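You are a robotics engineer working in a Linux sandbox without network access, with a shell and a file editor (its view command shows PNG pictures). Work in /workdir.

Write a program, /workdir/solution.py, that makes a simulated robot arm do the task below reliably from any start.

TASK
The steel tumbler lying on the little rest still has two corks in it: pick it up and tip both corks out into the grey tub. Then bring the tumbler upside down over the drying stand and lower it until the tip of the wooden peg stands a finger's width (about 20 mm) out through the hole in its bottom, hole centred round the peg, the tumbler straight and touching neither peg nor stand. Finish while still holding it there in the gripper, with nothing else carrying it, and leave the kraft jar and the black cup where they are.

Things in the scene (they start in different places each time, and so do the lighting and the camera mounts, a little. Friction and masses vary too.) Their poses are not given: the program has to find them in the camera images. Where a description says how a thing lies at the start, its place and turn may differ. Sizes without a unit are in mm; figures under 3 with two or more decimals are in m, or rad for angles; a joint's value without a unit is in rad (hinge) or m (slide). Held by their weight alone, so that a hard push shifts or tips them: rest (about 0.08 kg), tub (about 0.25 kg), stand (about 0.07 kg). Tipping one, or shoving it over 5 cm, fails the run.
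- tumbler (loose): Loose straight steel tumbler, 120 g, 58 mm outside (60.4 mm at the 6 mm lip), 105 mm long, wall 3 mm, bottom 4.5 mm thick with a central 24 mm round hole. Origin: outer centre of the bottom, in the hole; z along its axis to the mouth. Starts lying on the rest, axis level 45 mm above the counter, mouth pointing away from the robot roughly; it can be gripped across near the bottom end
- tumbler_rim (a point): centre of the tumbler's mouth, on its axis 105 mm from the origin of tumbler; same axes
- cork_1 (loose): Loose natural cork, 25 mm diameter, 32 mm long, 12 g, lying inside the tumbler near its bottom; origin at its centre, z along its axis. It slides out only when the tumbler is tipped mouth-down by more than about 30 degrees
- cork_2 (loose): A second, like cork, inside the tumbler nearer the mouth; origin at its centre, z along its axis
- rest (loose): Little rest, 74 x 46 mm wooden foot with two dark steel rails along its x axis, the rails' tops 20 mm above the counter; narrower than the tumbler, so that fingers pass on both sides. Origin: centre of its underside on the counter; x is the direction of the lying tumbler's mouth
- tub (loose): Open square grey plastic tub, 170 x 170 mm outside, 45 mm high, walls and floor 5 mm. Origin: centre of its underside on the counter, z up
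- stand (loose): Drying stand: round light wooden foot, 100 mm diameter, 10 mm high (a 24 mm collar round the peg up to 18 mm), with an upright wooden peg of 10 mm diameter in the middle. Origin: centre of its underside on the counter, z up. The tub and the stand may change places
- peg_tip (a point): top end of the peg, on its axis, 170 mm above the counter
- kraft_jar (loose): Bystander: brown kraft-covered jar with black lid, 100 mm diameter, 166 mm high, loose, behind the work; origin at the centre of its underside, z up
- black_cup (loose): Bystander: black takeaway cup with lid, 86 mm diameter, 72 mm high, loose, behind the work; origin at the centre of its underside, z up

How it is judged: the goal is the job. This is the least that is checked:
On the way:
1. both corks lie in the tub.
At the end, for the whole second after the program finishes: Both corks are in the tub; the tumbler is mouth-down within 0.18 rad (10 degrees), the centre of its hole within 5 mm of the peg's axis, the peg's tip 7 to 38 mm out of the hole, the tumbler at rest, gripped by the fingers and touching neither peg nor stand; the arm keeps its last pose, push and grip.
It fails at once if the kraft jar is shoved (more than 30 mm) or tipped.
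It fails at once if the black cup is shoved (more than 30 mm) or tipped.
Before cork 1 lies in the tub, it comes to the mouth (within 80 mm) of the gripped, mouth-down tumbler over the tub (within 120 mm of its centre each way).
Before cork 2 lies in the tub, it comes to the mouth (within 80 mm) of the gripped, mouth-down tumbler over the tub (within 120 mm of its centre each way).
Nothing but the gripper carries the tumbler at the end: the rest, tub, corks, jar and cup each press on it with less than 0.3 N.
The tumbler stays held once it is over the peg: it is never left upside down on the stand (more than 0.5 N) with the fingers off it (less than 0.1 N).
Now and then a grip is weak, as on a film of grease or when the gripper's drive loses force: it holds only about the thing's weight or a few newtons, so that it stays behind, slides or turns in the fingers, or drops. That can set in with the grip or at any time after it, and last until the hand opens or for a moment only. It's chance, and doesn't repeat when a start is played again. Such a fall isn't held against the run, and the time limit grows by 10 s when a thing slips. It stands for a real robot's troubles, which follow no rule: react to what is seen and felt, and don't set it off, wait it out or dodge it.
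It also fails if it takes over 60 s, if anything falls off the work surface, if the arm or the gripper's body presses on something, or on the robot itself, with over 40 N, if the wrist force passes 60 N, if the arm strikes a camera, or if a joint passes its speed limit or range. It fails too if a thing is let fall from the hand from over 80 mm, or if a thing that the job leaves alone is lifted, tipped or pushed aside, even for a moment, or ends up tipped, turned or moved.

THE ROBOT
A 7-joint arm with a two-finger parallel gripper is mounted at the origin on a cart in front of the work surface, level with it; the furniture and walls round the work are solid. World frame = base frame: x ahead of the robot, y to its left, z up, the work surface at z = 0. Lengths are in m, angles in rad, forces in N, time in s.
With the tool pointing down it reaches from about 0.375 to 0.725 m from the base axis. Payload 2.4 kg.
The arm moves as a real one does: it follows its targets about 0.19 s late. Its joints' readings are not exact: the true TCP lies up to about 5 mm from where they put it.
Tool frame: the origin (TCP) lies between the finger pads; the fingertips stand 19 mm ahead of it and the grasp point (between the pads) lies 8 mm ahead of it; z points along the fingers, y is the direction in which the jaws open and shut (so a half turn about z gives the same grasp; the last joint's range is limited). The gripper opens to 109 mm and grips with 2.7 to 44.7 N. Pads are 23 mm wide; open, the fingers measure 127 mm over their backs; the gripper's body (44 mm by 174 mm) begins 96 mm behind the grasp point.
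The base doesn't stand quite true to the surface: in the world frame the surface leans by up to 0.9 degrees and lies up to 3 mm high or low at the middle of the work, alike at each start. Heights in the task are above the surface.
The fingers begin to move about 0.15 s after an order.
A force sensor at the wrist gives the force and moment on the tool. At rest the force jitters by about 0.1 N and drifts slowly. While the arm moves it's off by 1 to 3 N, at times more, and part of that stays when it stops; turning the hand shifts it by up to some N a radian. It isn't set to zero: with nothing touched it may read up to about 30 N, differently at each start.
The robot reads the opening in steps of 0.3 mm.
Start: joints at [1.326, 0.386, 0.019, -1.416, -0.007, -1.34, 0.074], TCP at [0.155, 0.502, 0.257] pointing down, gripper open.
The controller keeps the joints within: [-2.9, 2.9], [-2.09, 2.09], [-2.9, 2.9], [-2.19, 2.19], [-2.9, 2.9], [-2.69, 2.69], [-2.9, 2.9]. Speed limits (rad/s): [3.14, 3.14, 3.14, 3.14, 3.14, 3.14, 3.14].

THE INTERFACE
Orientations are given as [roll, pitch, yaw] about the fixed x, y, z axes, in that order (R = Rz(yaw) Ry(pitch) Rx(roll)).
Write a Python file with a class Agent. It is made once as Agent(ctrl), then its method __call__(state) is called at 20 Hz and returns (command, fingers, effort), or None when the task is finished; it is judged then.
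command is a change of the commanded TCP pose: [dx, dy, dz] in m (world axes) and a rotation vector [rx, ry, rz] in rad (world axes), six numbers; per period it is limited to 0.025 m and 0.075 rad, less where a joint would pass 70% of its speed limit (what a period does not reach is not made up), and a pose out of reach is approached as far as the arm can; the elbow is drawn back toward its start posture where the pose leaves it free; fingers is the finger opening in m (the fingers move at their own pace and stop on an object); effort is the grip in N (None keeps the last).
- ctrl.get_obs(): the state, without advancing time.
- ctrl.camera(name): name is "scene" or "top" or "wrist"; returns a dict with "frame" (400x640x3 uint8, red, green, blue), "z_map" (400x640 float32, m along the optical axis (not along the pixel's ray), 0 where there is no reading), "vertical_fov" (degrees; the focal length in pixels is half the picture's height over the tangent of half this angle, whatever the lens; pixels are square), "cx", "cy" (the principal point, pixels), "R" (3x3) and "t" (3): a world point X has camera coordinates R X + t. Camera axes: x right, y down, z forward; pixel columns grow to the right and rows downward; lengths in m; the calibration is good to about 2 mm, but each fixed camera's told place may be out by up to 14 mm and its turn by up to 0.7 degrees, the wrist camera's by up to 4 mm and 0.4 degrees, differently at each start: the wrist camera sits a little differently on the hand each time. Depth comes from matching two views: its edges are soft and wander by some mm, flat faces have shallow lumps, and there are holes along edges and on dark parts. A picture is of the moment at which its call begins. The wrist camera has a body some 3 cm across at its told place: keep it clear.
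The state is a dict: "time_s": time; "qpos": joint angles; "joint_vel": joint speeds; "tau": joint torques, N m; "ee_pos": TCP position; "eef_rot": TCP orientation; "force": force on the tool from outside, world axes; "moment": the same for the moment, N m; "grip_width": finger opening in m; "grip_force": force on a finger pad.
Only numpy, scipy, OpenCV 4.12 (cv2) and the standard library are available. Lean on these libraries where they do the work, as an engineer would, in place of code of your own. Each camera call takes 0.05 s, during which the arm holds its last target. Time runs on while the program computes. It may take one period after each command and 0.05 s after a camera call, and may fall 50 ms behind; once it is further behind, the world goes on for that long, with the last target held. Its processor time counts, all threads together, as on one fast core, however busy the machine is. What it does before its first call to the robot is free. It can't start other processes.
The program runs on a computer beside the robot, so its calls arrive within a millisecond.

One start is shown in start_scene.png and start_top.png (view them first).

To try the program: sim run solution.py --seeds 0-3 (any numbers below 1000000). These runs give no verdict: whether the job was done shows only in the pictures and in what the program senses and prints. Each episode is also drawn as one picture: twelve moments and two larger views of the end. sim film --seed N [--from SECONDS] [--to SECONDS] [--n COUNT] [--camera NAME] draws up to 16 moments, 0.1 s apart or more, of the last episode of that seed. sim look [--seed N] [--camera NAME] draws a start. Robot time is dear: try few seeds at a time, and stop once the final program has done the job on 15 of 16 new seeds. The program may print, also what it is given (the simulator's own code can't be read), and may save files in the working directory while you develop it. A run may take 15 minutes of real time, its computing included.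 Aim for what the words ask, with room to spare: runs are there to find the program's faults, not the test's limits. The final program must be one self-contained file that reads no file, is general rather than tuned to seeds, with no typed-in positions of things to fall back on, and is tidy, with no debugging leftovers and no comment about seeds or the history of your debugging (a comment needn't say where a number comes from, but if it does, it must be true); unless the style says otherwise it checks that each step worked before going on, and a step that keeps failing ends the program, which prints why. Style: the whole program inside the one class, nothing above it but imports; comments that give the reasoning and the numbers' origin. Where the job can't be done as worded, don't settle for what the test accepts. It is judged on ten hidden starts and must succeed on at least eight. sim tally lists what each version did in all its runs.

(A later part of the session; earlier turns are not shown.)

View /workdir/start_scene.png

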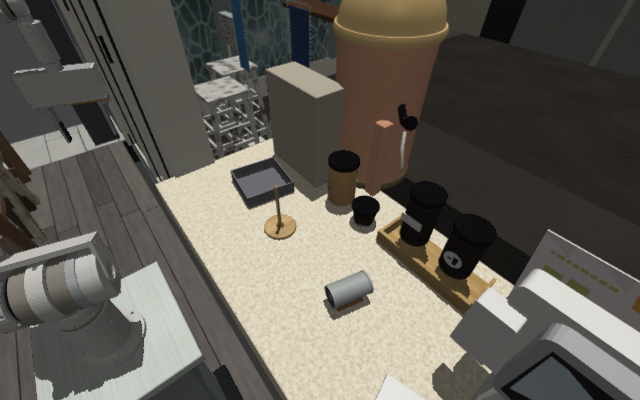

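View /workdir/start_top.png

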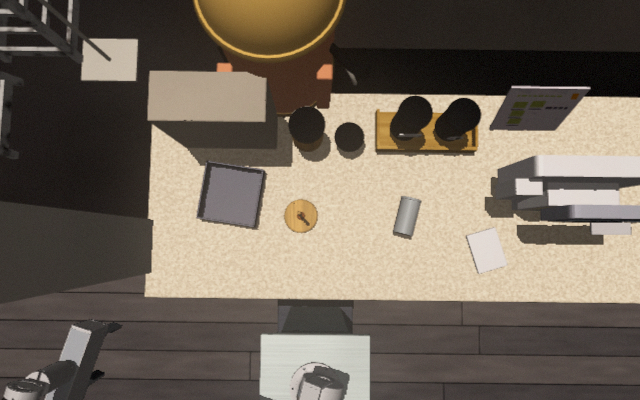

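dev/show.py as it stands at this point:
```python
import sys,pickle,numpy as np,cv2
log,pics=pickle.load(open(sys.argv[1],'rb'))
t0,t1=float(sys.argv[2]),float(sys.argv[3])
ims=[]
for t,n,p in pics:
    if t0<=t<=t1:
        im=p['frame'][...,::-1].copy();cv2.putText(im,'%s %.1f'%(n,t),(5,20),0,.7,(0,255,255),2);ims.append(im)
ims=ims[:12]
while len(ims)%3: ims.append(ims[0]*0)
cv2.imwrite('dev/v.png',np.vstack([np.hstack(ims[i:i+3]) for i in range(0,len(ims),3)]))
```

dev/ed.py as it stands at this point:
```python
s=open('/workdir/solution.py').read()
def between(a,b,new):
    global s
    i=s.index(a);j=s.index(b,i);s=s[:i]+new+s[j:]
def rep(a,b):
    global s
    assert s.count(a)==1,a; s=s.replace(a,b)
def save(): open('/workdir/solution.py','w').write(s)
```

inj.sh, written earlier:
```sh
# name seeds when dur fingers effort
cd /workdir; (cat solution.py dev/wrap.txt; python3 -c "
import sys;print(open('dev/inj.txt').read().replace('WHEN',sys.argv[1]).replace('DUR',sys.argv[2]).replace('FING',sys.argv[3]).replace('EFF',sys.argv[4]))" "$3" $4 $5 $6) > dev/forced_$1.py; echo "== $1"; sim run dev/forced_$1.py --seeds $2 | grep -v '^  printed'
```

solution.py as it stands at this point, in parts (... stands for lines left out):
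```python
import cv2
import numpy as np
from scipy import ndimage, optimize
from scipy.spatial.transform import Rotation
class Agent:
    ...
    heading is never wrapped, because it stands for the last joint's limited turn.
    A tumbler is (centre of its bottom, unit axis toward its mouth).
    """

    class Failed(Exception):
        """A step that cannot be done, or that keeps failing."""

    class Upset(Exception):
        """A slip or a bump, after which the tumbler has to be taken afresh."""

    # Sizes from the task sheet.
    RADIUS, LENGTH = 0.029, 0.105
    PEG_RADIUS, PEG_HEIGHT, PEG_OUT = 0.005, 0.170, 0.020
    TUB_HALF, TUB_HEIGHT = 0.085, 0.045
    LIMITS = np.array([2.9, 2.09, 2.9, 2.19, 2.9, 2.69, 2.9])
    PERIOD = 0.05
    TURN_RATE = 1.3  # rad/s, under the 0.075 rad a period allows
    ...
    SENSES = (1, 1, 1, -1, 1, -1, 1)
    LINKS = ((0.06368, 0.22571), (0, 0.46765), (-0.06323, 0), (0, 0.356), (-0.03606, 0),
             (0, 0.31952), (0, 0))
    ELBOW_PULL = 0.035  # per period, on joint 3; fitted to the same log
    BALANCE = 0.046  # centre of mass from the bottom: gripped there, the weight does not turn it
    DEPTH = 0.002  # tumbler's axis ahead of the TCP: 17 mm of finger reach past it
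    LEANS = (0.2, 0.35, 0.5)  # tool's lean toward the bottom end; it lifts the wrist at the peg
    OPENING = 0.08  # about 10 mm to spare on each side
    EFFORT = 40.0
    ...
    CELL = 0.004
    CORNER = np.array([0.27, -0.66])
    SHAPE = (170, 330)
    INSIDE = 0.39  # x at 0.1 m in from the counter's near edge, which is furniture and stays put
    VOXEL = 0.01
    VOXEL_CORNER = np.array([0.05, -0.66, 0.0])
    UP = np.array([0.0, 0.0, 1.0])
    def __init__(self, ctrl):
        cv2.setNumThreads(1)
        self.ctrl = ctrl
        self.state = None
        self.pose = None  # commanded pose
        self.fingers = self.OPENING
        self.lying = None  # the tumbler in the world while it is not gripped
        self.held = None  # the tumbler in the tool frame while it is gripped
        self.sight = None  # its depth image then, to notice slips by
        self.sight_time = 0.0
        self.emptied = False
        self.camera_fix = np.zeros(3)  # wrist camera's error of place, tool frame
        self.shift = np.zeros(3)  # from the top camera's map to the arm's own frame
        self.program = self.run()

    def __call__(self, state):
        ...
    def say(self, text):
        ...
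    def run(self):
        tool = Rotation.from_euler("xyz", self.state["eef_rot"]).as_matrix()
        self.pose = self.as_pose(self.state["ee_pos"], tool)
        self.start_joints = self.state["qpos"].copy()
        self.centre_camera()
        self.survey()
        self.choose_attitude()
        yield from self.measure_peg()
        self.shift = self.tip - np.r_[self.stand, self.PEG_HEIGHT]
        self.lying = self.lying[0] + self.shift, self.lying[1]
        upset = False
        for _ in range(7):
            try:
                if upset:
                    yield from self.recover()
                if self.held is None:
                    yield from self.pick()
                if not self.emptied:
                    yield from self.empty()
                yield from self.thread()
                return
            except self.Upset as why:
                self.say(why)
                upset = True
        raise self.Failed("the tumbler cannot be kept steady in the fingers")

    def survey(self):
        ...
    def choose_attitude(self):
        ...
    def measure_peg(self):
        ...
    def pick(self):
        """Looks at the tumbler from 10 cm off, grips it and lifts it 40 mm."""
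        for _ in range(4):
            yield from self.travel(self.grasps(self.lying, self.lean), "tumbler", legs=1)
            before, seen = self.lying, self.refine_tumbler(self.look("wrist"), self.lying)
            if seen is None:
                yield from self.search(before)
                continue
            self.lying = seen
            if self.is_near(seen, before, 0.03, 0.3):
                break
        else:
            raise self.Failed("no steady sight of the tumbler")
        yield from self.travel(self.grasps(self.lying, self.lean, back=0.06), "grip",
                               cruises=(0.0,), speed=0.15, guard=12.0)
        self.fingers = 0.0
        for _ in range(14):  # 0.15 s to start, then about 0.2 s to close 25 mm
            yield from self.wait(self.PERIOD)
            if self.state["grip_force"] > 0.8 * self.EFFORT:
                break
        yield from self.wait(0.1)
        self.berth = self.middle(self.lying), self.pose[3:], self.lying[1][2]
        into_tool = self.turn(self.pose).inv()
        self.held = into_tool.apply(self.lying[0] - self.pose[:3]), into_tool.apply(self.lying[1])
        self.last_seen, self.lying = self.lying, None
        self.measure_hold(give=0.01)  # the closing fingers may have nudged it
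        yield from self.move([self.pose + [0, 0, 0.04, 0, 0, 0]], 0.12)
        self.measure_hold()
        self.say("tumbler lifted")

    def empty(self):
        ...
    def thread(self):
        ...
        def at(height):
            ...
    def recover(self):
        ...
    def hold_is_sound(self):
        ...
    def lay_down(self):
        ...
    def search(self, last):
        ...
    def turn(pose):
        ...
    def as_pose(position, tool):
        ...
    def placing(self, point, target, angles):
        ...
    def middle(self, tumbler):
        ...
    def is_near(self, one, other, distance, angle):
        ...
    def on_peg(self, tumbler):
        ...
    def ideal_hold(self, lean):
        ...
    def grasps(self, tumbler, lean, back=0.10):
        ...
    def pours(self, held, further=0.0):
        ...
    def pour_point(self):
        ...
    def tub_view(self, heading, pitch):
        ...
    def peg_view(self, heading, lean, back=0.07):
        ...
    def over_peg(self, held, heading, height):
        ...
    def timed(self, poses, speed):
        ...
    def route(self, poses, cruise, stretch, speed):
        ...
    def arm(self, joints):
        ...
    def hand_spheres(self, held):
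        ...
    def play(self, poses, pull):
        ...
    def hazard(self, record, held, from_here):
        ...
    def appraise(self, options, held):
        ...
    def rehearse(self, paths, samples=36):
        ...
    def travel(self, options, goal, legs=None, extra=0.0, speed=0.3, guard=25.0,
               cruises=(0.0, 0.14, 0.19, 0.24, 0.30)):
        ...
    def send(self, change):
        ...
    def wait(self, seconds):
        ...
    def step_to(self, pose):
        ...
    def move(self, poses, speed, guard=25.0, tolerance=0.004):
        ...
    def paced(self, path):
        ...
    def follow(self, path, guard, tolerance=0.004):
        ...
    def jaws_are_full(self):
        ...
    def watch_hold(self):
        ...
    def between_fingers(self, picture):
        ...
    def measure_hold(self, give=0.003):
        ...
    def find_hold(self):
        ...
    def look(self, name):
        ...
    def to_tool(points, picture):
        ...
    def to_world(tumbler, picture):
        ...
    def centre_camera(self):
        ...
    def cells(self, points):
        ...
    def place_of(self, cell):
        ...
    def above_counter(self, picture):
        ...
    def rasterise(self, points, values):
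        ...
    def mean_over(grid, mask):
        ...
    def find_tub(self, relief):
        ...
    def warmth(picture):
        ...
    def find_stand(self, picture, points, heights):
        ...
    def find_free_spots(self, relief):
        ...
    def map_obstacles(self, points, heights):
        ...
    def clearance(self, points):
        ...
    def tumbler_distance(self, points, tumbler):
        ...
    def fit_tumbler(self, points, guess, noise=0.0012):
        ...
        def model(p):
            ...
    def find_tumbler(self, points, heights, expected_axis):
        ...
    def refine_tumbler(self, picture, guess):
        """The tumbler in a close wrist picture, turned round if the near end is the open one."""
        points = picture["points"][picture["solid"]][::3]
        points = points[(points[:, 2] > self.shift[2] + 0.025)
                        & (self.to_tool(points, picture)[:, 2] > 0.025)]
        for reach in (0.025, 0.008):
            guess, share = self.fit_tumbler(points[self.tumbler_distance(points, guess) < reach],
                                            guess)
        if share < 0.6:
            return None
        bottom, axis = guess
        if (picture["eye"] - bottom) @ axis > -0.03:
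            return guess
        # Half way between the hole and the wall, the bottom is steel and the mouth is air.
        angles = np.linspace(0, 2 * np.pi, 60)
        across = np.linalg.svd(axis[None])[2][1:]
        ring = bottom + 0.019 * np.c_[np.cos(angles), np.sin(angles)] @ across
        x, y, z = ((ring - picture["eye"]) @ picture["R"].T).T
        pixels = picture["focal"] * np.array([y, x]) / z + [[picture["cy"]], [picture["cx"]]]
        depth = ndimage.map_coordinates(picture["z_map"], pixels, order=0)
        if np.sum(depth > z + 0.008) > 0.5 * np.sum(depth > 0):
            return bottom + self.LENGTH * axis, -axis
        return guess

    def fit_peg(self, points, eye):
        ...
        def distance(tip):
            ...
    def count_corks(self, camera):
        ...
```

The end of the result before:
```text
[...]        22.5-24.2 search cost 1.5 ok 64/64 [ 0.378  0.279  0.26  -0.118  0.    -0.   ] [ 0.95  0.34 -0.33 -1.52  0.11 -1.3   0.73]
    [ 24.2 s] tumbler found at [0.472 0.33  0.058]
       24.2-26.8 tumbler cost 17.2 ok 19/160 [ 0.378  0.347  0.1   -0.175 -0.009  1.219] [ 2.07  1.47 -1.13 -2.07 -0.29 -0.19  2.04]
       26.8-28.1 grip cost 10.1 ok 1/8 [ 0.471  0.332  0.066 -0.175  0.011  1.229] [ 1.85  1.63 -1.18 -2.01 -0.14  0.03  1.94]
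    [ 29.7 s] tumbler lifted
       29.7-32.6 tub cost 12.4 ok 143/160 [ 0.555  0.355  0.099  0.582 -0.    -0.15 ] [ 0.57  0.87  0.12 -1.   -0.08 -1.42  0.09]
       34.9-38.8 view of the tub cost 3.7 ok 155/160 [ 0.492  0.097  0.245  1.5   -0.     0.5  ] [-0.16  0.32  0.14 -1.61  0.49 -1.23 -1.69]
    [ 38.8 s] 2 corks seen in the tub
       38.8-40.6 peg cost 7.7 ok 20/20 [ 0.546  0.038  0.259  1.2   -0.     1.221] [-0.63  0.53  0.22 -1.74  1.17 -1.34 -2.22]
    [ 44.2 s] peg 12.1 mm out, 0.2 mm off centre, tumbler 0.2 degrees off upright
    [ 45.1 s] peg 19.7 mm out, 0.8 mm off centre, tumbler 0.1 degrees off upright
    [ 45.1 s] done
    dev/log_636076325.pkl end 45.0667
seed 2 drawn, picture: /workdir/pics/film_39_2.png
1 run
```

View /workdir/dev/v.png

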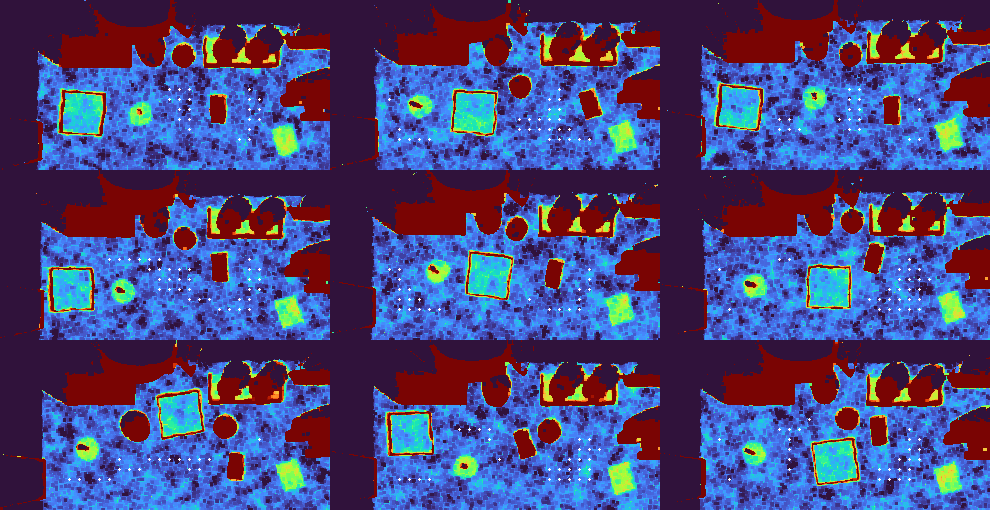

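```bash
cd /workdir; python3 dev/show.py dev/log_452571787.pkl 14 25
```

View /workdir/dev/v.png

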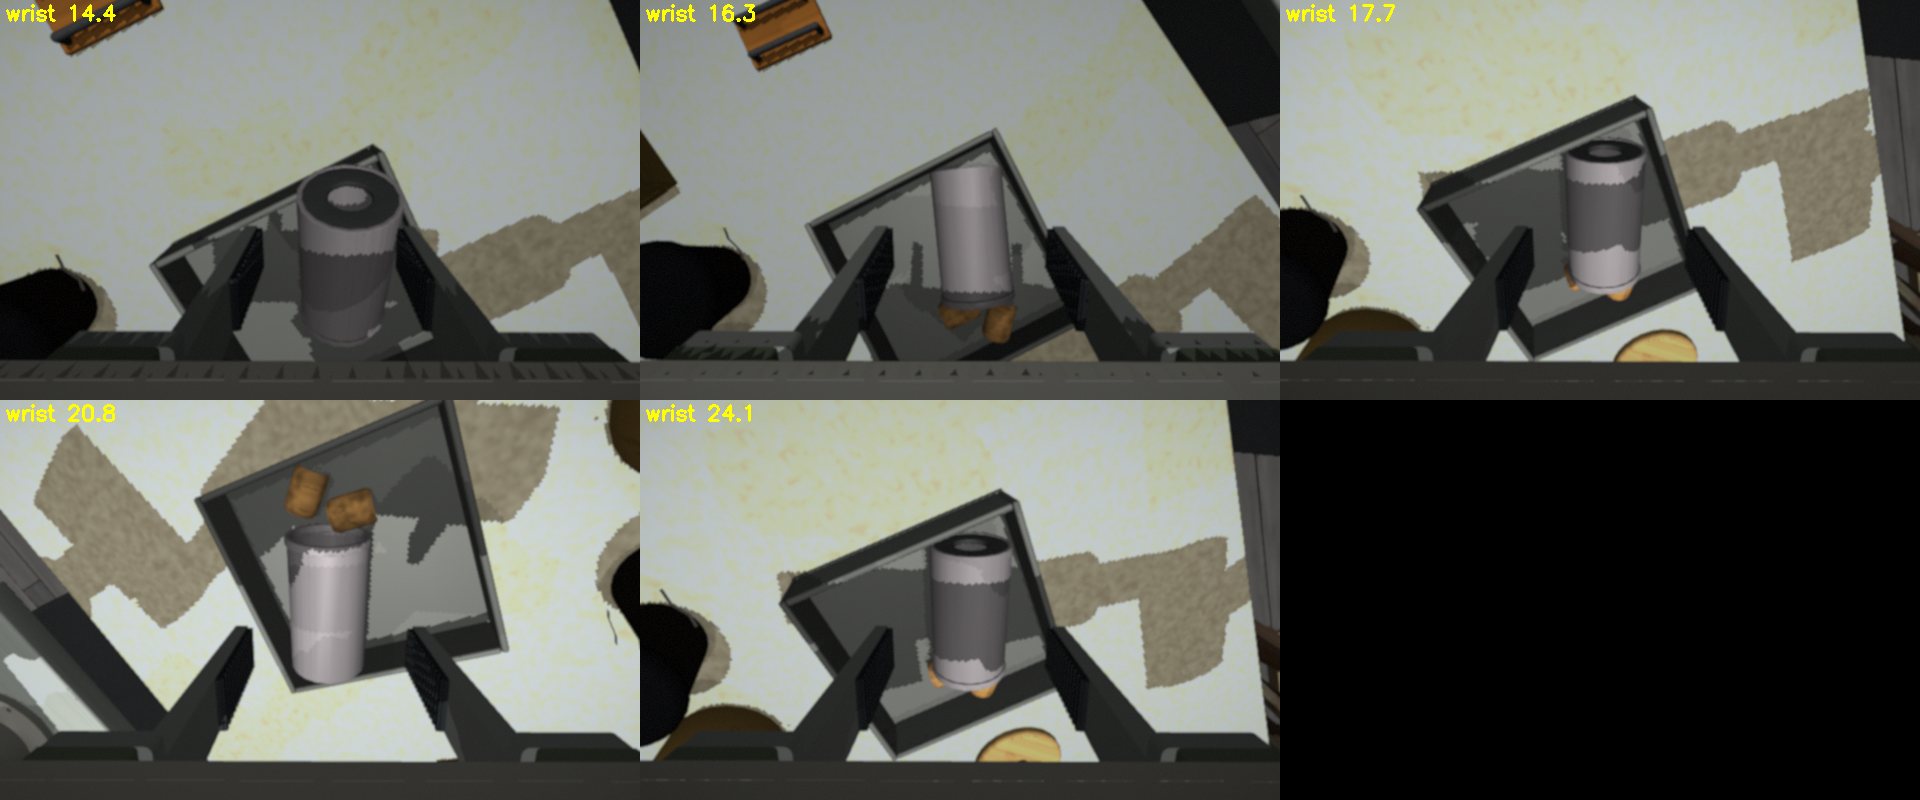

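```bash
cd /workdir; cat > dev/endtest.py <<'E'
import sys,pickle,glob;sys.path.insert(0,'.')
import numpy as np,cv2
from solution import Agent
from scipy import ndimage
from scipy.spatial.transform import Rotation as Ro
class C:
    def camera(s,n): return s.p[n]
    def get_obs(s): return s.st
for f in sys.argv[1:]:
    log,pics=pickle.load(open(f,'rb'));c=C();c.st=log[0][0];c.p={n:p for _,n,p in pics[:3]}
    a=Agent(c);a.state=c.st;a.say=lambda t:0;a.centre_camera();a.survey()
    for t,n,p in pics[4:]:
        if n!='wrist' or not .11<p['tcp'][2]<.17: continue
        st=min(log,key=lambda l:abs(l[0]['time_s']-t))[0]
        if st['grip_width']<.075: continue
        c.p[n]=p;c.st=dict(c.st,ee_pos=p['tcp'],eef_rot=Ro.from_matrix(p['tool']).as_euler('xyz'));P=a.look(n)
        x=-P['tool'][:,0].copy();x[2]=0;x/=np.linalg.norm(x)
        X=P['points'][P['solid']][::3];X=X[(X[:,2]>.03)&(a.to_tool(X,P)[:,2]>.025)]
        g=(P['tcp']+P['tool'][:,2]*(P['tcp'][2]-.042)/-P['tool'][2,2]-.046*x,x)
        for reach in (.03,.015,.008): g,sh=a.fit_tumbler(X[a.tumbler_distance(X,g)<reach],g)
        b,ax=g;an=np.linspace(0,6.28,60);ring=b+.019*np.c_[np.cos(an),np.sin(an)]@np.linalg.svd(ax[None])[2][1:]
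        x,y,z=((ring-P['eye'])@P['R'].T).T;d=ndimage.map_coordinates(P['z_map'],P['focal']*np.array([y,x])/z+[[P['cy']],[P['cx']]],order=0)
        print(f[8:],'%.1f share %.2f behind %.3f'%(t,sh,(P['eye']-b)@ax),np.percentile((d-z)[d>0]*1e3,[10,25,50,75,90]).round(),(d>0).sum())
E
python3 dev/endtest.py dev/log_{452571787,347986308,100042892,818922693,628198970,71909515,126927492,424347054}.pkl
```

```text
452571787.pkl 9.2 share 1.00 behind -0.078 [-2. -2. -1. -0.  0.] 56
452571787.pkl 16.3 share 0.99 behind 0.022 [-38. -29.   7.  42.  47.] 59
452571787.pkl 17.7 share 0.95 behind -0.075 [-27. -18.  20.  25.  33.] 57
452571787.pkl 20.8 share 0.92 behind -0.062 [-11.   3.  18.  34.  39.] 60
452571787.pkl 24.1 share 0.96 behind -0.072 [-27. -15.  18.  25.  36.] 56
347986308.pkl 9.5 share 1.00 behind -0.082 [-1. -1. -0.  0.  1.] 47
347986308.pkl 35.4 share 1.00 behind -0.080 [-1. -1.  0.  1.  2.] 54
100042892.pkl 10.5 share 1.00 behind -0.080 [-2. -1.  0.  1.  2.] 59
818922693.pkl 9.6 share 1.00 behind -0.073 [-2. -1. -0.  1.  2.] 54
628198970.pkl 9.8 share 1.00 behind -0.073 [-3. -1.  0.  1.  2.] 51
71909515.pkl 9.6 share 1.00 behind -0.091 [-1. -1. -0.  1.  2.] 59
126927492.pkl 8.6 share 1.00 behind -0.151 [-1. -0.  0.  1.  1.] 58
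424347054.pkl 9.7 share 1.00 behind -0.108 [-1. -1. -0.  0.  1.] 60
```

```bash
cd /workdir/dev; python3 - <<'E'
from ed import *
between("        for reach in (0.025, 0.008):","        if share < 0.6:\n            return None",'''        for reach in (0.025, 0.01, 0.005):
            bottom, axis = guess
            # Corks or a wall beyond an end can pass for its face, but not for the round side:
            # where the whole length of that is in sight, it places the ends.
            along = (points - bottom) @ axis
            radial = points - bottom - np.outer(along, axis)
            side = np.abs(np.linalg.norm(radial, axis=1) - self.RADIUS) < 0.002
            side &= (radial[:, 2] > 0.018) & (np.abs(along - self.LENGTH / 2) < 0.09)
            if side.sum() > 100:
                first, last = np.percentile(along[side], [1, 99])
                if abs(last - first - self.LENGTH) < 0.015:
                    guess = bottom + axis * (first + last - self.LENGTH) / 2, axis
            guess, share = self.fit_tumbler(points[self.tumbler_distance(points, guess) < reach],
                                            guess)
''')
rep('''        if share < 0.6:
            return None
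        bottom''','''        if share < 0.75:
            return None
        bottom''')
rep('''            yield from self.travel(self.grasps(self.lying, self.lean), "tumbler", legs=1)''','''            options = np.array(self.grasps(self.lying, self.lean))
            options[:, 0, :3] -= 0.025 * self.lying[1]  # for a squarer view of its bottom
            yield from self.travel(options, "tumbler", legs=1)''')
save()
E
cd ..; python3 - <<'E'
s=open('dev/endtest.py').read()
s=s.replace("for reach in (.03,.015,.008): g,sh=a.fit_tumbler(X[a.tumbler_distance(X,g)<reach],g)","""sh=0;o=[]
        for k in (-.025,0,.025):
            r=a.refine_tumbler(P,(g[0]+k*g[1]+[.005,.005,0],g[1]));o.append(None if r is None else (a.middle(r).round(3).tolist(),round(r[1]@g[1],2)))
        print(f[8:],round(t,1),o);continue""")
open('dev/endtest.py','w').write(s)
E
python3 dev/endtest.py dev/log_{452571787,347986308,100042892,126927492,424347054}.pkl | sed 's/np.float64//g'
bash dev/inj.sh droptub 5 "s.pose[3]>-2.3 and s.pose[1]>-.06 and s.pose[2]<.11" 0.4 0.07 40 > dev/o1 &
bash dev/inj.sh slide 14 "s.pose[1]>-.1" 0.09 0.062 2.7 > dev/o2; wait; cat dev/o[12]
```

```text
452571787.pkl 9.2 [([0.537, -0.23, 0.047], (1.0)), ([0.537, -0.23, 0.047], (1.0)), ([0.537, -0.23, 0.047], (1.0))]
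452571787.pkl 16.3 [([0.498, 0.01, 0.038], (1.0)), ([0.498, 0.01, 0.038], (1.0)), ([0.498, 0.01, 0.038], (1.0))]
452571787.pkl 17.7 [([0.499, 0.009, 0.036], (1.0)), ([0.499, 0.009, 0.036], (1.0)), ([0.499, 0.009, 0.036], (1.0))]
452571787.pkl 20.8 [([0.503, 0.015, 0.037], (-1.0)), ([0.502, 0.014, 0.037], (-1.0)), ([0.502, 0.014, 0.037], (-1.0))]
452571787.pkl 24.1 [([0.499, 0.009, 0.036], (1.0)), ([0.499, 0.009, 0.036], (1.0)), ([0.499, 0.009, 0.036], (1.0))]
347986308.pkl 9.5 [([0.444, -0.206, 0.05], (1.0)), ([0.444, -0.206, 0.05], (1.0)), ([0.444, -0.206, 0.05], (1.0))]
347986308.pkl 35.4 [([0.51, -0.112, 0.035], (1.0)), ([0.51, -0.112, 0.035], (1.0)), ([0.51, -0.112, 0.035], (1.0))]
100042892.pkl 10.5 [([0.537, -0.23, 0.047], (1.0)), ([0.537, -0.23, 0.047], (1.0)), ([0.537, -0.23, 0.047], (1.0))]
126927492.pkl 8.6 [([0.59, -0.215, 0.05], (1.0)), ([0.59, -0.215, 0.05], (1.0)), ([0.59, -0.215, 0.05], (1.0))]
424347054.pkl 9.7 [([0.524, -0.223, 0.051], (1.0)), ([0.524, -0.223, 0.051], (1.0)), ([0.524, -0.223, 0.051], (1.0))]
== droptub
seed 5: ran (36.2 s, 1.25 s of it while the program computed)
  peaks (forces smoothed over 0.04 s; joint_speed as a share of its limit): {'wrist_N': 2.28, 'joint_speed': 0.58}
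    [  0.0 s] tumbler [ 0.482 -0.227  0.044], tub [0.528 0.022], stand [0.548 0.23 ]
       0.0-3.9 peg cost 7.1 ok 18/20 [ 0.55   0.161  0.184  1.6   -0.     1.371] [-0.3   0.85  0.1  -1.52  1.19 -1.56 -2.39]
    [  3.9 s] peg tip at [0.5435 0.2333 0.1774]
       3.9-9.3 tumbler cost 5.2 ok 58/160 [ 0.48  -0.224  0.151 -3.322  0.    -0.184] [ 0.03  0.57 -0.66 -1.63  0.51 -0.93  2.52]
       9.3-10.8 grip cost 1.1 ok 6/8 [ 0.53  -0.229  0.049 -3.312 -0.    -0.212] [-0.16  0.67 -0.33 -1.68  0.42 -0.66  2.6 ]
    [ 12.4 s] tumbler lifted
       INJECT at 14.125 [ 0.49 -0.03  0.11 -2.16  0.    0.  ]
    [ 14.3 s] the grip has lost its force
    [ 15.1 s] the tumbler has left the fingers
       15.6-16.4 tumbler cost 14.6 ok 93/100 [ 0.487 -0.012  0.17  -2.169  0.     0.242] [ 0.18  0.48 -0.02 -1.57 -0.17 -1.27  2.39]
       16.4-18.0 grip cost 13.5 ok 4/5 [ 0.487 -0.004  0.059 -2.405 -0.164  0.151] [ 0.05  0.65  0.   -1.6   0.03 -1.12  2.42]
    [ 19.5 s] tumbler lifted
       19.5-21.2 tub cost 2.9 ok 160/160 [ 4.990e-01 -3.600e-02  1.080e-01 -1.958e+00  0.000e+00 -1.000e-03] [-0.04  0.47  0.05 -1.74 -0.03 -0.94  1.98]
       23.1-27.4 view of the tub cost 3.0 ok 147/160 [ 0.513 -0.154  0.303  1.5    0.     0.25 ] [-0.63  0.4   0.41 -1.26  0.09 -1.55 -1.75]
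    [ 27.4 s] 2 corks seen in the tub
       27.4-29.8 peg cost 8.5 ok 20/20 [5.430e-01 2.280e-01 2.620e-01 1.600e+00 1.000e-03 1.371e+00] [-0.5   0.69  0.59 -1.63  1.08 -1.28 -2.16]
    [ 33.5 s] peg 11.1 mm out, 0.4 mm off centre, tumbler 0.2 degrees off upright
    [ 34.8 s] peg 19.2 mm out, 0.3 mm off centre, tumbler 0.1 degrees off upright
    [ 34.8 s] done
    dev/log_653834942.pkl end 34.8
seed 5 drawn, picture: /workdir/pics/film_43_5.png
1 run
== slide
seed 14: ran (38.8 s, 1.2 s of it while the program computed)
  peaks (forces smoothed over 0.04 s; joint_speed as a share of its limit): {'wrist_N': 3.66, 'joint_speed': 0.56}
    [  0.0 s] tumbler [ 0.404 -0.216  0.045], tub [0.568 0.322], stand [ 0.436 -0.03 ]
       0.0-4.3 peg cost 3.7 ok 17/20 [ 0.424 -0.098  0.184  1.4    0.     1.371] [-0.87  0.81  0.13 -1.64  0.91 -1.72 -2.54]
    [  4.3 s] peg tip at [ 0.4371 -0.0444  0.1719]
       4.3-9.1 tumbler cost 4.7 ok 69/100 [ 0.405 -0.23   0.147 -2.665  0.    -0.212] [-0.21  0.43 -0.49 -1.77  0.48 -0.95  1.73]
       9.1-10.7 grip cost 1.1 ok 5/5 [ 0.455 -0.204  0.052 -2.602  0.    -0.214] [-0.33  0.56 -0.2  -1.84  0.45 -0.71  1.77]
    [ 12.3 s] tumbler lifted
       INJECT at 13.8083 [ 0.47 -0.1   0.24 -1.82  0.   -0.17]
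    [ 13.9 s] the grip has lost its force
       14.1-16.4 counter cost 2.9 ok 152/160 [ 0.592 -0.28   0.083 -1.816  0.    -0.18 ] [-0.53  0.8   0.13 -1.17  0.08 -1.21  1.34]
       18.1-19.4 tumbler cost 1.0 ok 60/60 [ 0.582 -0.323  0.137 -1.811  0.    -0.204] [-0.62  0.79  0.18 -1.03  0.07 -1.38  1.3 ]
       19.4-20.9 grip cost 1.2 ok 3/3 [ 0.592 -0.279  0.037 -1.809  0.    -0.204] [-0.56  0.85  0.17 -1.21  0.08 -1.13  1.32]
    [ 22.4 s] tumbler lifted
       22.4-27.1 tub cost 8.0 ok 142/160 [5.110e-01 3.550e-01 1.020e-01 2.116e+00 0.000e+00 2.000e-03] [ 0.33  0.66  0.55 -1.44 -0.36 -1.13 -1.18]
       29.3-31.2 view of the tub cost 2.7 ok 149/160 [0.554 0.065 0.245 1.5   0.    0.5  ] [-0.32  0.43  0.33 -1.44  0.38 -1.28 -1.63]
    [ 31.2 s] 2 corks seen in the tub
       31.2-33.0 peg cost 7.8 ok 20/20 [ 0.436 -0.049  0.257  1.4    0.002  1.373] [-0.94  0.64  0.34 -1.73  0.95 -1.65 -2.36]
    [ 36.5 s] peg 10.3 mm out, 0.4 mm off centre, tumbler 0.1 degrees off upright
    [ 37.4 s] peg 18.8 mm out, 0.7 mm off centre, tumbler 0.2 degrees off upright
    [ 37.4 s] done
    dev/log_621167749.pkl end 37.4
seed 14 drawn, picture: /workdir/pics/film_42_14.png
1 run
```

```bash
cd /workdir/dev; python3 - <<'E'
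from ed import *
rep("class Upset(Exception):","class Upset(Failed):")
rep('''        self.emptied = False
''','''        self.last_seen = None  # the tumbler in the world when it was last seen gripped
        self.berth = None  # where it was last picked up: its middle, the hand's angles, its slope
        self.emptied = False
''')
rep("        self.lying = self.lying[0] + self.shift, self.lying[1]","        self.lying = self.last_seen = self.lying[0] + self.shift, self.lying[1]")
rep('''        self.program = self.run()''','''        self.camera_place = self.scene_eye = self.start_joints = None
        self.tub = self.tub_turn = self.stand = self.rest = None  # on the top camera's map
        self.spots = self.distances = None  # likewise: free places, and clearance by voxel
        self.tip = None  # the peg's
        self.lean = self.peg_heading = None
        self.program = self.run()''')
save()
E
cd ..; awk 'length>100{print FILENAME": "FNR": "length}' solution.py; sed -n 1,420p solution.py; python3 - <<'E'
import pickle,glob,numpy as np
for f in glob.glob('dev/log_*'):
    log,_=pickle.load(open(f,'rb'));F=np.array([l[0]['force'] for l in log]);print(round(np.linalg.norm(F[:,None]-F[None,::5],axis=2).max(),1),end=' ')
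E
```

```text
solution.py: 403: 101
solution.py: 415: 104
solution.py: 722: 101
import cv2
import numpy as np
from scipy import ndimage, optimize
from scipy.spatial.transform import Rotation


class Agent:
    """Empties the tumbler into the tub and holds it upside down round the peg.

    The tumbler is gripped across its balance point with the wrist camera on the side of its
    bottom, so the camera always sees how it sits in the fingers and, at the end, sees the hole
    and the peg in one picture. The stand tips under about 0.2 N at the peg's tip, less than the
    wrist can feel, so the peg is threaded by sight alone.

    A pose is [x, y, z, heading, roll, pitch]. At roll = pitch = 0 the tool points down, with
    the camera on the side of the heading; pitch swings the fingers toward the heading. The
    heading is never wrapped, because it stands for the last joint's limited turn.
    A tumbler is (centre of its bottom, unit axis toward its mouth).
    """

    class Failed(Exception):
        """A step that cannot be done, or that keeps failing."""

    class Upset(Failed):
        """A slip or a bump, after which the tumbler has to be taken afresh."""

    # Sizes from the task sheet.
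    RADIUS, LENGTH = 0.029, 0.105
    PEG_RADIUS, PEG_HEIGHT, PEG_OUT = 0.005, 0.170, 0.020
    TUB_HALF, TUB_HEIGHT = 0.085, 0.045
    LIMITS = np.array([2.9, 2.09, 2.9, 2.19, 2.9, 2.69, 2.9])
    PERIOD = 0.05
    TURN_RATE = 1.3  # rad/s, under the 0.075 rad a period allows

    # The arm, fitted to logged joint and TCP readings: the axes are z, y, z, ... with these
    # senses, and each joint is followed by this (y, z) offset.
    SENSES = (1, 1, 1, -1, 1, -1, 1)
    LINKS = ((0.06368, 0.22571), (0, 0.46765), (-0.06323, 0), (0, 0.356), (-0.03606, 0),
             (0, 0.31952), (0, 0))
    ELBOW_PULL = 0.035  # per period, on joint 3; fitted to the same log

    BALANCE = 0.046  # centre of mass from the bottom: gripped there, the weight does not turn it
    DEPTH = 0.002  # tumbler's axis ahead of the TCP: 17 mm of finger reach past it
    LEANS = (0.2, 0.35, 0.5)  # tool's lean toward the bottom end; it lifts the wrist at the peg
    OPENING = 0.08  # about 10 mm to spare on each side
    EFFORT = 40.0

    # Map of the counter in front of the robot.
    CELL = 0.004
    CORNER = np.array([0.27, -0.66])
    SHAPE = (170, 330)
    INSIDE = 0.39  # x at 0.1 m in from the counter's near edge, which is furniture and stays put
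    VOXEL = 0.01
    VOXEL_CORNER = np.array([0.05, -0.66, 0.0])

    UP = np.array([0.0, 0.0, 1.0])

    def __init__(self, ctrl):
        cv2.setNumThreads(1)
        self.ctrl = ctrl
        self.state = None
        self.pose = None  # commanded pose
        self.fingers = self.OPENING
        self.lying = None  # the tumbler in the world while it is not gripped
        self.held = None  # the tumbler in the tool frame while it is gripped
        self.sight = None  # its depth image then, to notice slips by
        self.sight_time = 0.0
        self.last_seen = None  # the tumbler in the world when it was last seen gripped
        self.berth = None  # where it was last picked up: its middle, the hand's angles, its slope
        self.emptied = False
        self.camera_fix = np.zeros(3)  # wrist camera's error of place, tool frame
        self.shift = np.zeros(3)  # from the top camera's map to the arm's own frame
        self.camera_place = self.scene_eye = self.start_joints = None
        self.tub = self.tub_turn = self.stand = self.rest = None  # on the top camera's map
        self.spots = self.distances = None  # likewise: free places, and clearance by voxel
        self.tip = None  # the peg's
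        self.lean = self.peg_heading = None
        self.program = self.run()

    def __call__(self, state):
        self.state = state
        try:
            return next(self.program, None)
        except self.Failed as why:
            self.say(f"giving up: {why}")
            return None

    def say(self, text):
        print(f"[{self.state['time_s']:5.1f} s] {text}")

    # ------------------------------------------------------------------ the job

    def run(self):
        tool = Rotation.from_euler("xyz", self.state["eef_rot"]).as_matrix()
        self.pose = self.as_pose(self.state["ee_pos"], tool)
        self.start_joints = self.state["qpos"].copy()
        self.centre_camera()
        self.survey()
        self.choose_attitude()
        yield from self.measure_peg()
        self.shift = self.tip - np.r_[self.stand, self.PEG_HEIGHT]
        self.lying = self.last_seen = self.lying[0] + self.shift, self.lying[1]
        upset = False
        for _ in range(7):
            try:
                if upset:
                    yield from self.recover()
                if self.held is None:
                    yield from self.pick()
                if not self.emptied:
                    yield from self.empty()
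                yield from self.thread()
                return
            except self.Upset as why:
                self.say(why)
                upset = True
        raise self.Failed("the tumbler cannot be kept steady in the fingers")

    def survey(self):
        """Finds the things in the top view and maps all that the arm must keep clear of."""
        picture = self.look("top")
        points, heights = self.above_counter(picture)
        relief = self.rasterise(points, heights)
        self.tub, self.tub_turn = self.find_tub(relief)
        self.stand = self.find_stand(picture, points, heights)
        tumbler = self.find_tumbler(points, heights, expected_axis=np.array([1.0, 0.0, 0.0]))
        if tumbler is None:
            raise self.Failed("no tumbler in the top view")
        others = self.tumbler_distance(np.c_[points[:, :2], heights], tumbler) > 0.016
        self.map_obstacles(points[others], heights[others])
        self.lying, self.tip = tumbler, np.r_[self.stand, self.PEG_HEIGHT]
        self.rest = self.middle(tumbler)
        self.find_free_spots(relief)
        self.say(f"tumbler {tumbler[0].round(3)}, tub {self.tub.round(3)}, "
                 f"stand {self.stand.round(3)}")

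    def choose_attitude(self):
        """Chooses the grip's lean and the heading at the peg. The lean sets the hand's pitch at
        every station, so pick, pour and peg are weighed together, with the turns between them."""
        plans = []
        headings = np.arange(-2.4, 2.41, 0.2)
        for lean in self.LEANS:
            hold = self.ideal_hold(lean)
            picks, pours = self.grasps(self.lying, lean), self.pours(hold)
            views = [[self.peg_view(h, lean)] for h in headings]
            ends = [[self.over_peg(hold, h, height) for height in (0.13, -self.PEG_OUT)]
                    for h in headings]
            peg, pick, pour_in, pour_out = (headings[:, None, None],
                                            np.array([p[0][3] for p in picks])[:, None],
                                            *np.array([(p[0][3], p[-1][3]) for p in pours]).T)
            turns = (abs(peg - self.pose[3]) + abs(pick - peg) + abs(pour_in - pick)
                     + abs(peg - pour_out))
            costs = (turns / self.TURN_RATE + self.appraise(picks, None)[:, None]
                     + self.appraise(pours, hold)
                     + (self.appraise(views, None) + self.appraise(ends, hold))[:, None, None])
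            # More lean gives the camera a squarer view of the hole.
            plans.append((costs.min() - 3 * lean, lean, headings[costs.min((1, 2)).argmin()]))
        _, self.lean, self.peg_heading = min(plans)

    def measure_peg(self):
        """Looks at the peg with the empty hand, turned as it will be at the end: the errors of
        the joints and of the camera's mount are then the same both times, and cancel."""
        for back in (0.07, 0.10):
            yield from self.travel([[self.peg_view(self.peg_heading, self.lean, back)]], "peg")
            picture = self.look("wrist")
            points = picture["points"][picture["solid"]]
            offset = points - self.tip
            near = (np.hypot(*offset[:, :2].T) < 0.05) & (np.abs(offset[:, 2]) < 0.04)
            near &= self.to_tool(points, picture)[:, 2] > 0.025  # beyond the fingertips
            tip = self.fit_peg(points[near], picture["eye"])
            if tip is not None:
                self.tip = tip
                self.say(f"peg tip at {tip.round(4)}")
                return
        raise self.Failed("the wrist camera does not find the peg")

    def pick(self):
        """Looks at the tumbler from 10 cm off, grips it and lifts it 40 mm."""
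        for _ in range(4):
            options = np.array(self.grasps(self.lying, self.lean))
            options[:, 0, :3] -= 0.025 * self.lying[1]  # for a squarer view of its bottom
            yield from self.travel(options, "tumbler", legs=1)
            before, seen = self.lying, self.refine_tumbler(self.look("wrist"), self.lying)
            if seen is None:
                yield from self.search(before)
                continue
            self.lying = seen
            if self.is_near(seen, before, 0.03, 0.3):
                break
        else:
            raise self.Failed("no steady sight of the tumbler")
        yield from self.travel(self.grasps(self.lying, self.lean, back=0.06), "grip",
                               cruises=(0.0,), speed=0.15, guard=12.0)
        self.fingers = 0.0
        for _ in range(14):  # 0.15 s to start, then about 0.2 s to close 25 mm
            yield from self.wait(self.PERIOD)
            if self.state["grip_force"] > 0.8 * self.EFFORT:
                break
        yield from self.wait(0.1)
        self.berth = self.middle(self.lying), self.pose[3:], self.lying[1][2]
        into_tool = self.turn(self.pose).inv()
        self.held = into_tool.apply(self.lying[0] - self.pose[:3]), into_tool.apply(self.lying[1])
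        self.last_seen, self.lying = self.lying, None
        self.measure_hold(give=0.01)  # the closing fingers may have nudged it
        yield from self.move([self.pose + [0, 0, 0.04, 0, 0, 0]], 0.12)
        self.measure_hold()
        self.say("tumbler lifted")

    def empty(self):
        """Tips the tumbler about its lower lip, just above the tub, and counts the corks."""
        for attempt in range(3):
            pours = self.pours(self.held, 0.2 * attempt)
            turn_left = np.array([abs(pour[-1][3] - self.peg_heading) for pour in pours])
            pour = yield from self.travel(pours, "tub", legs=1, extra=turn_left / self.TURN_RATE)
            self.measure_hold()
            self.sight_time = np.inf  # corks on the move are better poured out than stopped
            yield from self.move(pour[1:], 0.2)
            yield from self.wait(0.3)
            self.measure_hold()
            headings = np.arange(-2.5, 2.6, 0.25)
            views = [[self.tub_view(h, pitch)] for h in headings for pitch in (0.0, 0.25, 0.5)]
            # Seen askew, the tub's near corner would hide behind the tumbler.
            extra = (np.abs(headings - self.peg_heading) / self.TURN_RATE
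                     + np.abs(np.sin(2 * (headings - self.tub_turn))))
            yield from self.travel(views, "view of the tub", extra=extra.repeat(3))
            corks = max(self.count_corks("wrist"), self.count_corks("top"))
            self.say(f"{corks} corks seen in the tub")
            if corks >= 2:
                self.emptied = True
                return
        raise self.Failed("both corks are not to be seen in the tub")

    def thread(self):
        """Lowers the tumbler over the peg in stages, measuring again before each tighter one."""
        def at(height):
            return self.over_peg(self.held, heading, height)

        if self.on_peg(self.last_seen):
            heading = self.pose[3]
            height = max(self.last_seen[0][2] - self.tip[2], -self.PEG_OUT)
        else:
            # The mouth passes 25 mm above the tip, and has 21 mm of play round the peg.
            heading, height = self.peg_heading, self.LENGTH + 0.025
            yield from self.travel([[at(height)]], "peg")
            self.measure_hold()
        if height > 0.015:
            # The hole has only 7 mm of play: stop 10 mm short of the bottom's inner face.
            yield from self.move([at(height), at(0.015)], 0.12, tolerance=0.0015)
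            self.measure_hold()
        yield from self.move([at(min(height, 0.015)), at(min(height, -0.012))], 0.06)
        for _ in range(5):
            picture = self.measure_hold()
            hole, axis = self.to_world(self.held, picture)
            points = picture["points"][picture["solid"]]
            along = (points - hole) @ -axis
            aside = np.linalg.norm(np.cross(points - hole, axis), axis=1)
            tip = self.fit_peg(points[(along > 0.003) & (along < 0.05) & (aside < 0.018)],
                               picture["eye"])
            if tip is not None:
                self.tip = tip
                off, out = np.linalg.norm((tip - hole)[:2]), (tip - hole)[2]
                tilt = np.arccos(min(1.0, -axis[2]))
                self.say(f"peg {out * 1e3:.1f} mm out, {off * 1e3:.1f} mm off centre, "
                         f"tumbler {np.degrees(tilt):.1f} degrees off upright")
                if off < 0.002 and abs(out - self.PEG_OUT) < 0.003 and tilt < 0.04:
                    self.say("done")
                    return
            yield from self.move([at(-self.PEG_OUT)], 0.06, tolerance=0.001)
        raise self.Failed("the peg is not seen centred in the hole")

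    # ------------------------------------------------------------------ after a slip

    def recover(self):
        """A grip that has given once is not trusted: the tumbler is laid down if it is still
        held, and looked for if it is not. Only on the peg is a sound-looking hold kept."""
        self.sight = None
        if self.held is not None and self.jaws_are_full():
            yield from self.wait(0.2)  # for the arm to stop
            self.held = self.find_hold()
        else:
            self.held = None
        if self.held is not None and self.on_peg(self.last_seen):
            if (yield from self.hold_is_sound()):
                return
            # It must not be left on the stand, so it comes off the peg first.
            rise = self.tip[2] + self.LENGTH + 0.02 - self.last_seen[0][2]
            yield from self.move([self.pose + [0, 0, rise, 0, 0, 0]], 0.12)
            self.held = self.find_hold()
        if self.held is not None:
            yield from self.lay_down()
        last, self.held, self.fingers = self.lying or self.last_seen, None, self.OPENING
        yield from self.wait(0.45)
        if self.middle(last)[2] - self.shift[2] < 0.06:  # too low to have gone far
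            self.lying = last
            return
        yield from self.search(last)
        if min(np.linalg.norm((self.middle(t) - self.tip)[:2]) for t in (last, self.lying)) < 0.13:
            yield from self.measure_peg()  # the fall may have moved the stand

    def hold_is_sound(self):
        """Whether the grip has its force and the tumbler stays put for 0.3 s, with at least half
        the pads' width on it and its bottom still facing the camera."""
        before = self.held
        yield from self.wait(0.3)
        self.held = self.find_hold() or before
        bottom, axis = self.held
        return (self.state["grip_force"] > 0.5 * self.EFFORT and self.held is not before
                and self.is_near(self.held, before, 0.0015, 0.03)
                and -bottom @ axis > 0.002 and 0.1 < axis[2] < 0.8 and axis[0] < 0)

    def lay_down(self):
        """Takes the tumbler, level so that corks stay in, to the nearest safe place: where it
        was picked up, or 8 mm (the doubt about the counter's height) above a free spot."""
        centre, axis = self.middle(self.held), self.held[1]
        here, (berth, angles, slope) = self.middle(self.last_seen), self.berth
        if np.linalg.norm(here - berth) < 0.008:
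            return
        level = np.clip(-np.arctan2(axis[2], -axis[0]), -0.9, 0.6)
        spots = self.spots[np.linalg.norm(self.spots - here[:2], axis=1).argsort()[:12]]
        places = [(np.r_[spot, self.RADIUS + 0.008] + self.shift, [self.pose[3] + turn, 0, level])
                  for spot in spots for turn in (-0.8, 0.0, 0.8)]
        if abs(slope) < 0.2:
            places.append((berth + 0.004 * self.UP, [*angles[:2], level]))
        options = []
        for target, angles in places:
            pose = self.placing(centre, target, angles)
            above = min(0.035, np.linalg.norm(target - here))
            options.append([pose + [0, 0, above, 0, 0, 0], pose])
        option = yield from self.travel(options, "counter", legs=1, speed=0.22)
        try:
            yield from self.move(option[1:], 0.06, guard=6.0)
        except self.Upset:  # touched down early, or slid out: either way it is down
            pass
        self.find_hold()

    def search(self, last):
        """Rises above where the tumbler was last seen and looks for it with every camera."""
        self.lying, spot = None, self.middle(last)[:2]
        for aside in (0.0, -0.25 * np.sign(spot[1]), 0.15 * np.sign(spot[1])):
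            views = []
            for heading in self.pose[3] * np.array([1.0, 0.8, 0.5]):
                behind = 0.05 * np.array([np.cos(heading), np.sin(heading)])
                views += [[np.r_[pull * spot + [0, aside] - behind, 0.26, heading, 0, 0]]
                          for pull in (1.0, 0.85, 1.15)]
            yield from self.travel(views, "search", cruises=(0.24, 0.30))
            for camera in ("wrist", "top", "scene"):
                points, heights = self.above_counter(self.look(camera))
                if camera == "top":
                    points = points + self.shift
                low = (heights > 0.02) & (heights < 0.13)
                points, heights = points[low], heights[low]
                new = self.clearance(np.c_[points[:, :2], heights + self.shift[2]]) > 0.008
                found = self.find_tumbler(points[new], heights[new], last[1])
                if found is not None:
                    self.lying = found[0] + self.UP * self.shift[2], found[1]
                    self.say(f"tumbler found at {self.middle(self.lying).round(3)}")
                    return
        raise self.Failed("the tumbler is nowhere to be seen")

    # ------------------------------------------------------------------ poses

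    @staticmethod
    def turn(pose):
        """The tool's rotation for one pose or many."""
        angles = np.asarray(pose)[..., 3:] * [1, 1, -1]
        return Rotation.from_euler("ZXY", angles) * Rotation.from_rotvec([np.pi, 0, 0])

    @staticmethod
    def as_pose(position, tool):
        angles = Rotation.from_matrix(tool * [1, -1, -1]).as_euler("ZXY")
        return np.r_[position, angles * [1, 1, -1]]

    def placing(self, point, target, angles):
        """The pose with these angles that puts a point of the tool frame on a target."""
        pose = np.r_[0.0, 0.0, 0.0, angles]
        pose[:3] = target - self.turn(pose).apply(point)
        return pose

    def middle(self, tumbler):
        return tumbler[0] + tumbler[1] * self.LENGTH / 2

    def is_near(self, one, other, distance, angle):
        return (np.linalg.norm(self.middle(one) - self.middle(other)) < distance
                and one[1] @ other[1] > np.cos(angle))

    def on_peg(self, tumbler):
        """Whether the peg is inside the mouth-down tumbler."""
        offset = self.tip - tumbler[0]
        return (tumbler[1][2] < -0.7 and offset @ tumbler[1] < self.LENGTH + 0.005
                and np.linalg.norm(np.cross(offset, tumbler[1])) < self.RADIUS)

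    def ideal_hold(self, lean):
        axis = np.array([-np.cos(lean), 0.0, np.sin(lean)])
        return self.UP * self.DEPTH - self.BALANCE * axis, axis

    def grasps(self, tumbler, lean, back=0.10):
        """[approach, grip] pairs all round the tumbler's axis. Rolling round it is what keeps
        the last joint off its stop when the tumbler points straight away from the base."""
        bottom, axis = tumbler
        side = np.cross(axis, self.UP if abs(axis[2]) < 0.9 else [1.0, 0.0, 0.0])
        side /= np.linalg.norm(side)
        # The fingertips stay 4 mm above what the tumbler lies on; the rest raises it by 16 mm.
        floor = min(bottom[2], bottom[2] + self.LENGTH * axis[2]) - self.RADIUS * np.hypot(*axis[:2])
        if np.linalg.norm(self.middle(tumbler) - self.rest - self.shift) < 0.03:
            floor -= 0.012
        options = []
        for angle in np.radians(np.arange(0, 360, 10)):
            inward = np.cos(angle) * np.cross(axis, side) + np.sin(angle) * side
            z = np.sin(lean) * axis + np.cos(lean) * inward
            x = np.sin(lean) * inward - np.cos(lean) * axis
            y = np.cross(z, x)
            if z[2] > -0.1 or abs(y[2]) > 0.36:  # from above, with the jaws nearly level
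                continue
            tcp = bottom + self.BALANCE * axis - self.DEPTH * z
            lowest = tcp[2] + 0.019 * z[2] - 0.0115 * abs(x[2]) - (self.OPENING / 2 + 0.005) * abs(y[2])
            shallower = max(0.0, floor + 0.004 - lowest) / -z[2]
            if shallower > 0.007:
                continue
            grip = self.as_pose(tcp - shallower * z, np.c_[x, y, z])
            for heading in grip[3] + 2 * np.pi * np.array([-1, 0, 1]):
7.7 7.6 6.3 7.9 5.8 10.0 7.8 7.7 6.2 12.3 6.7 5.9 6.4 9.2 7.0 6.0 6.8 31.0 7.9 7.4 5.8 6.7 40.0 5.9 6.7 23.5 6.5 8.0 11.0
```

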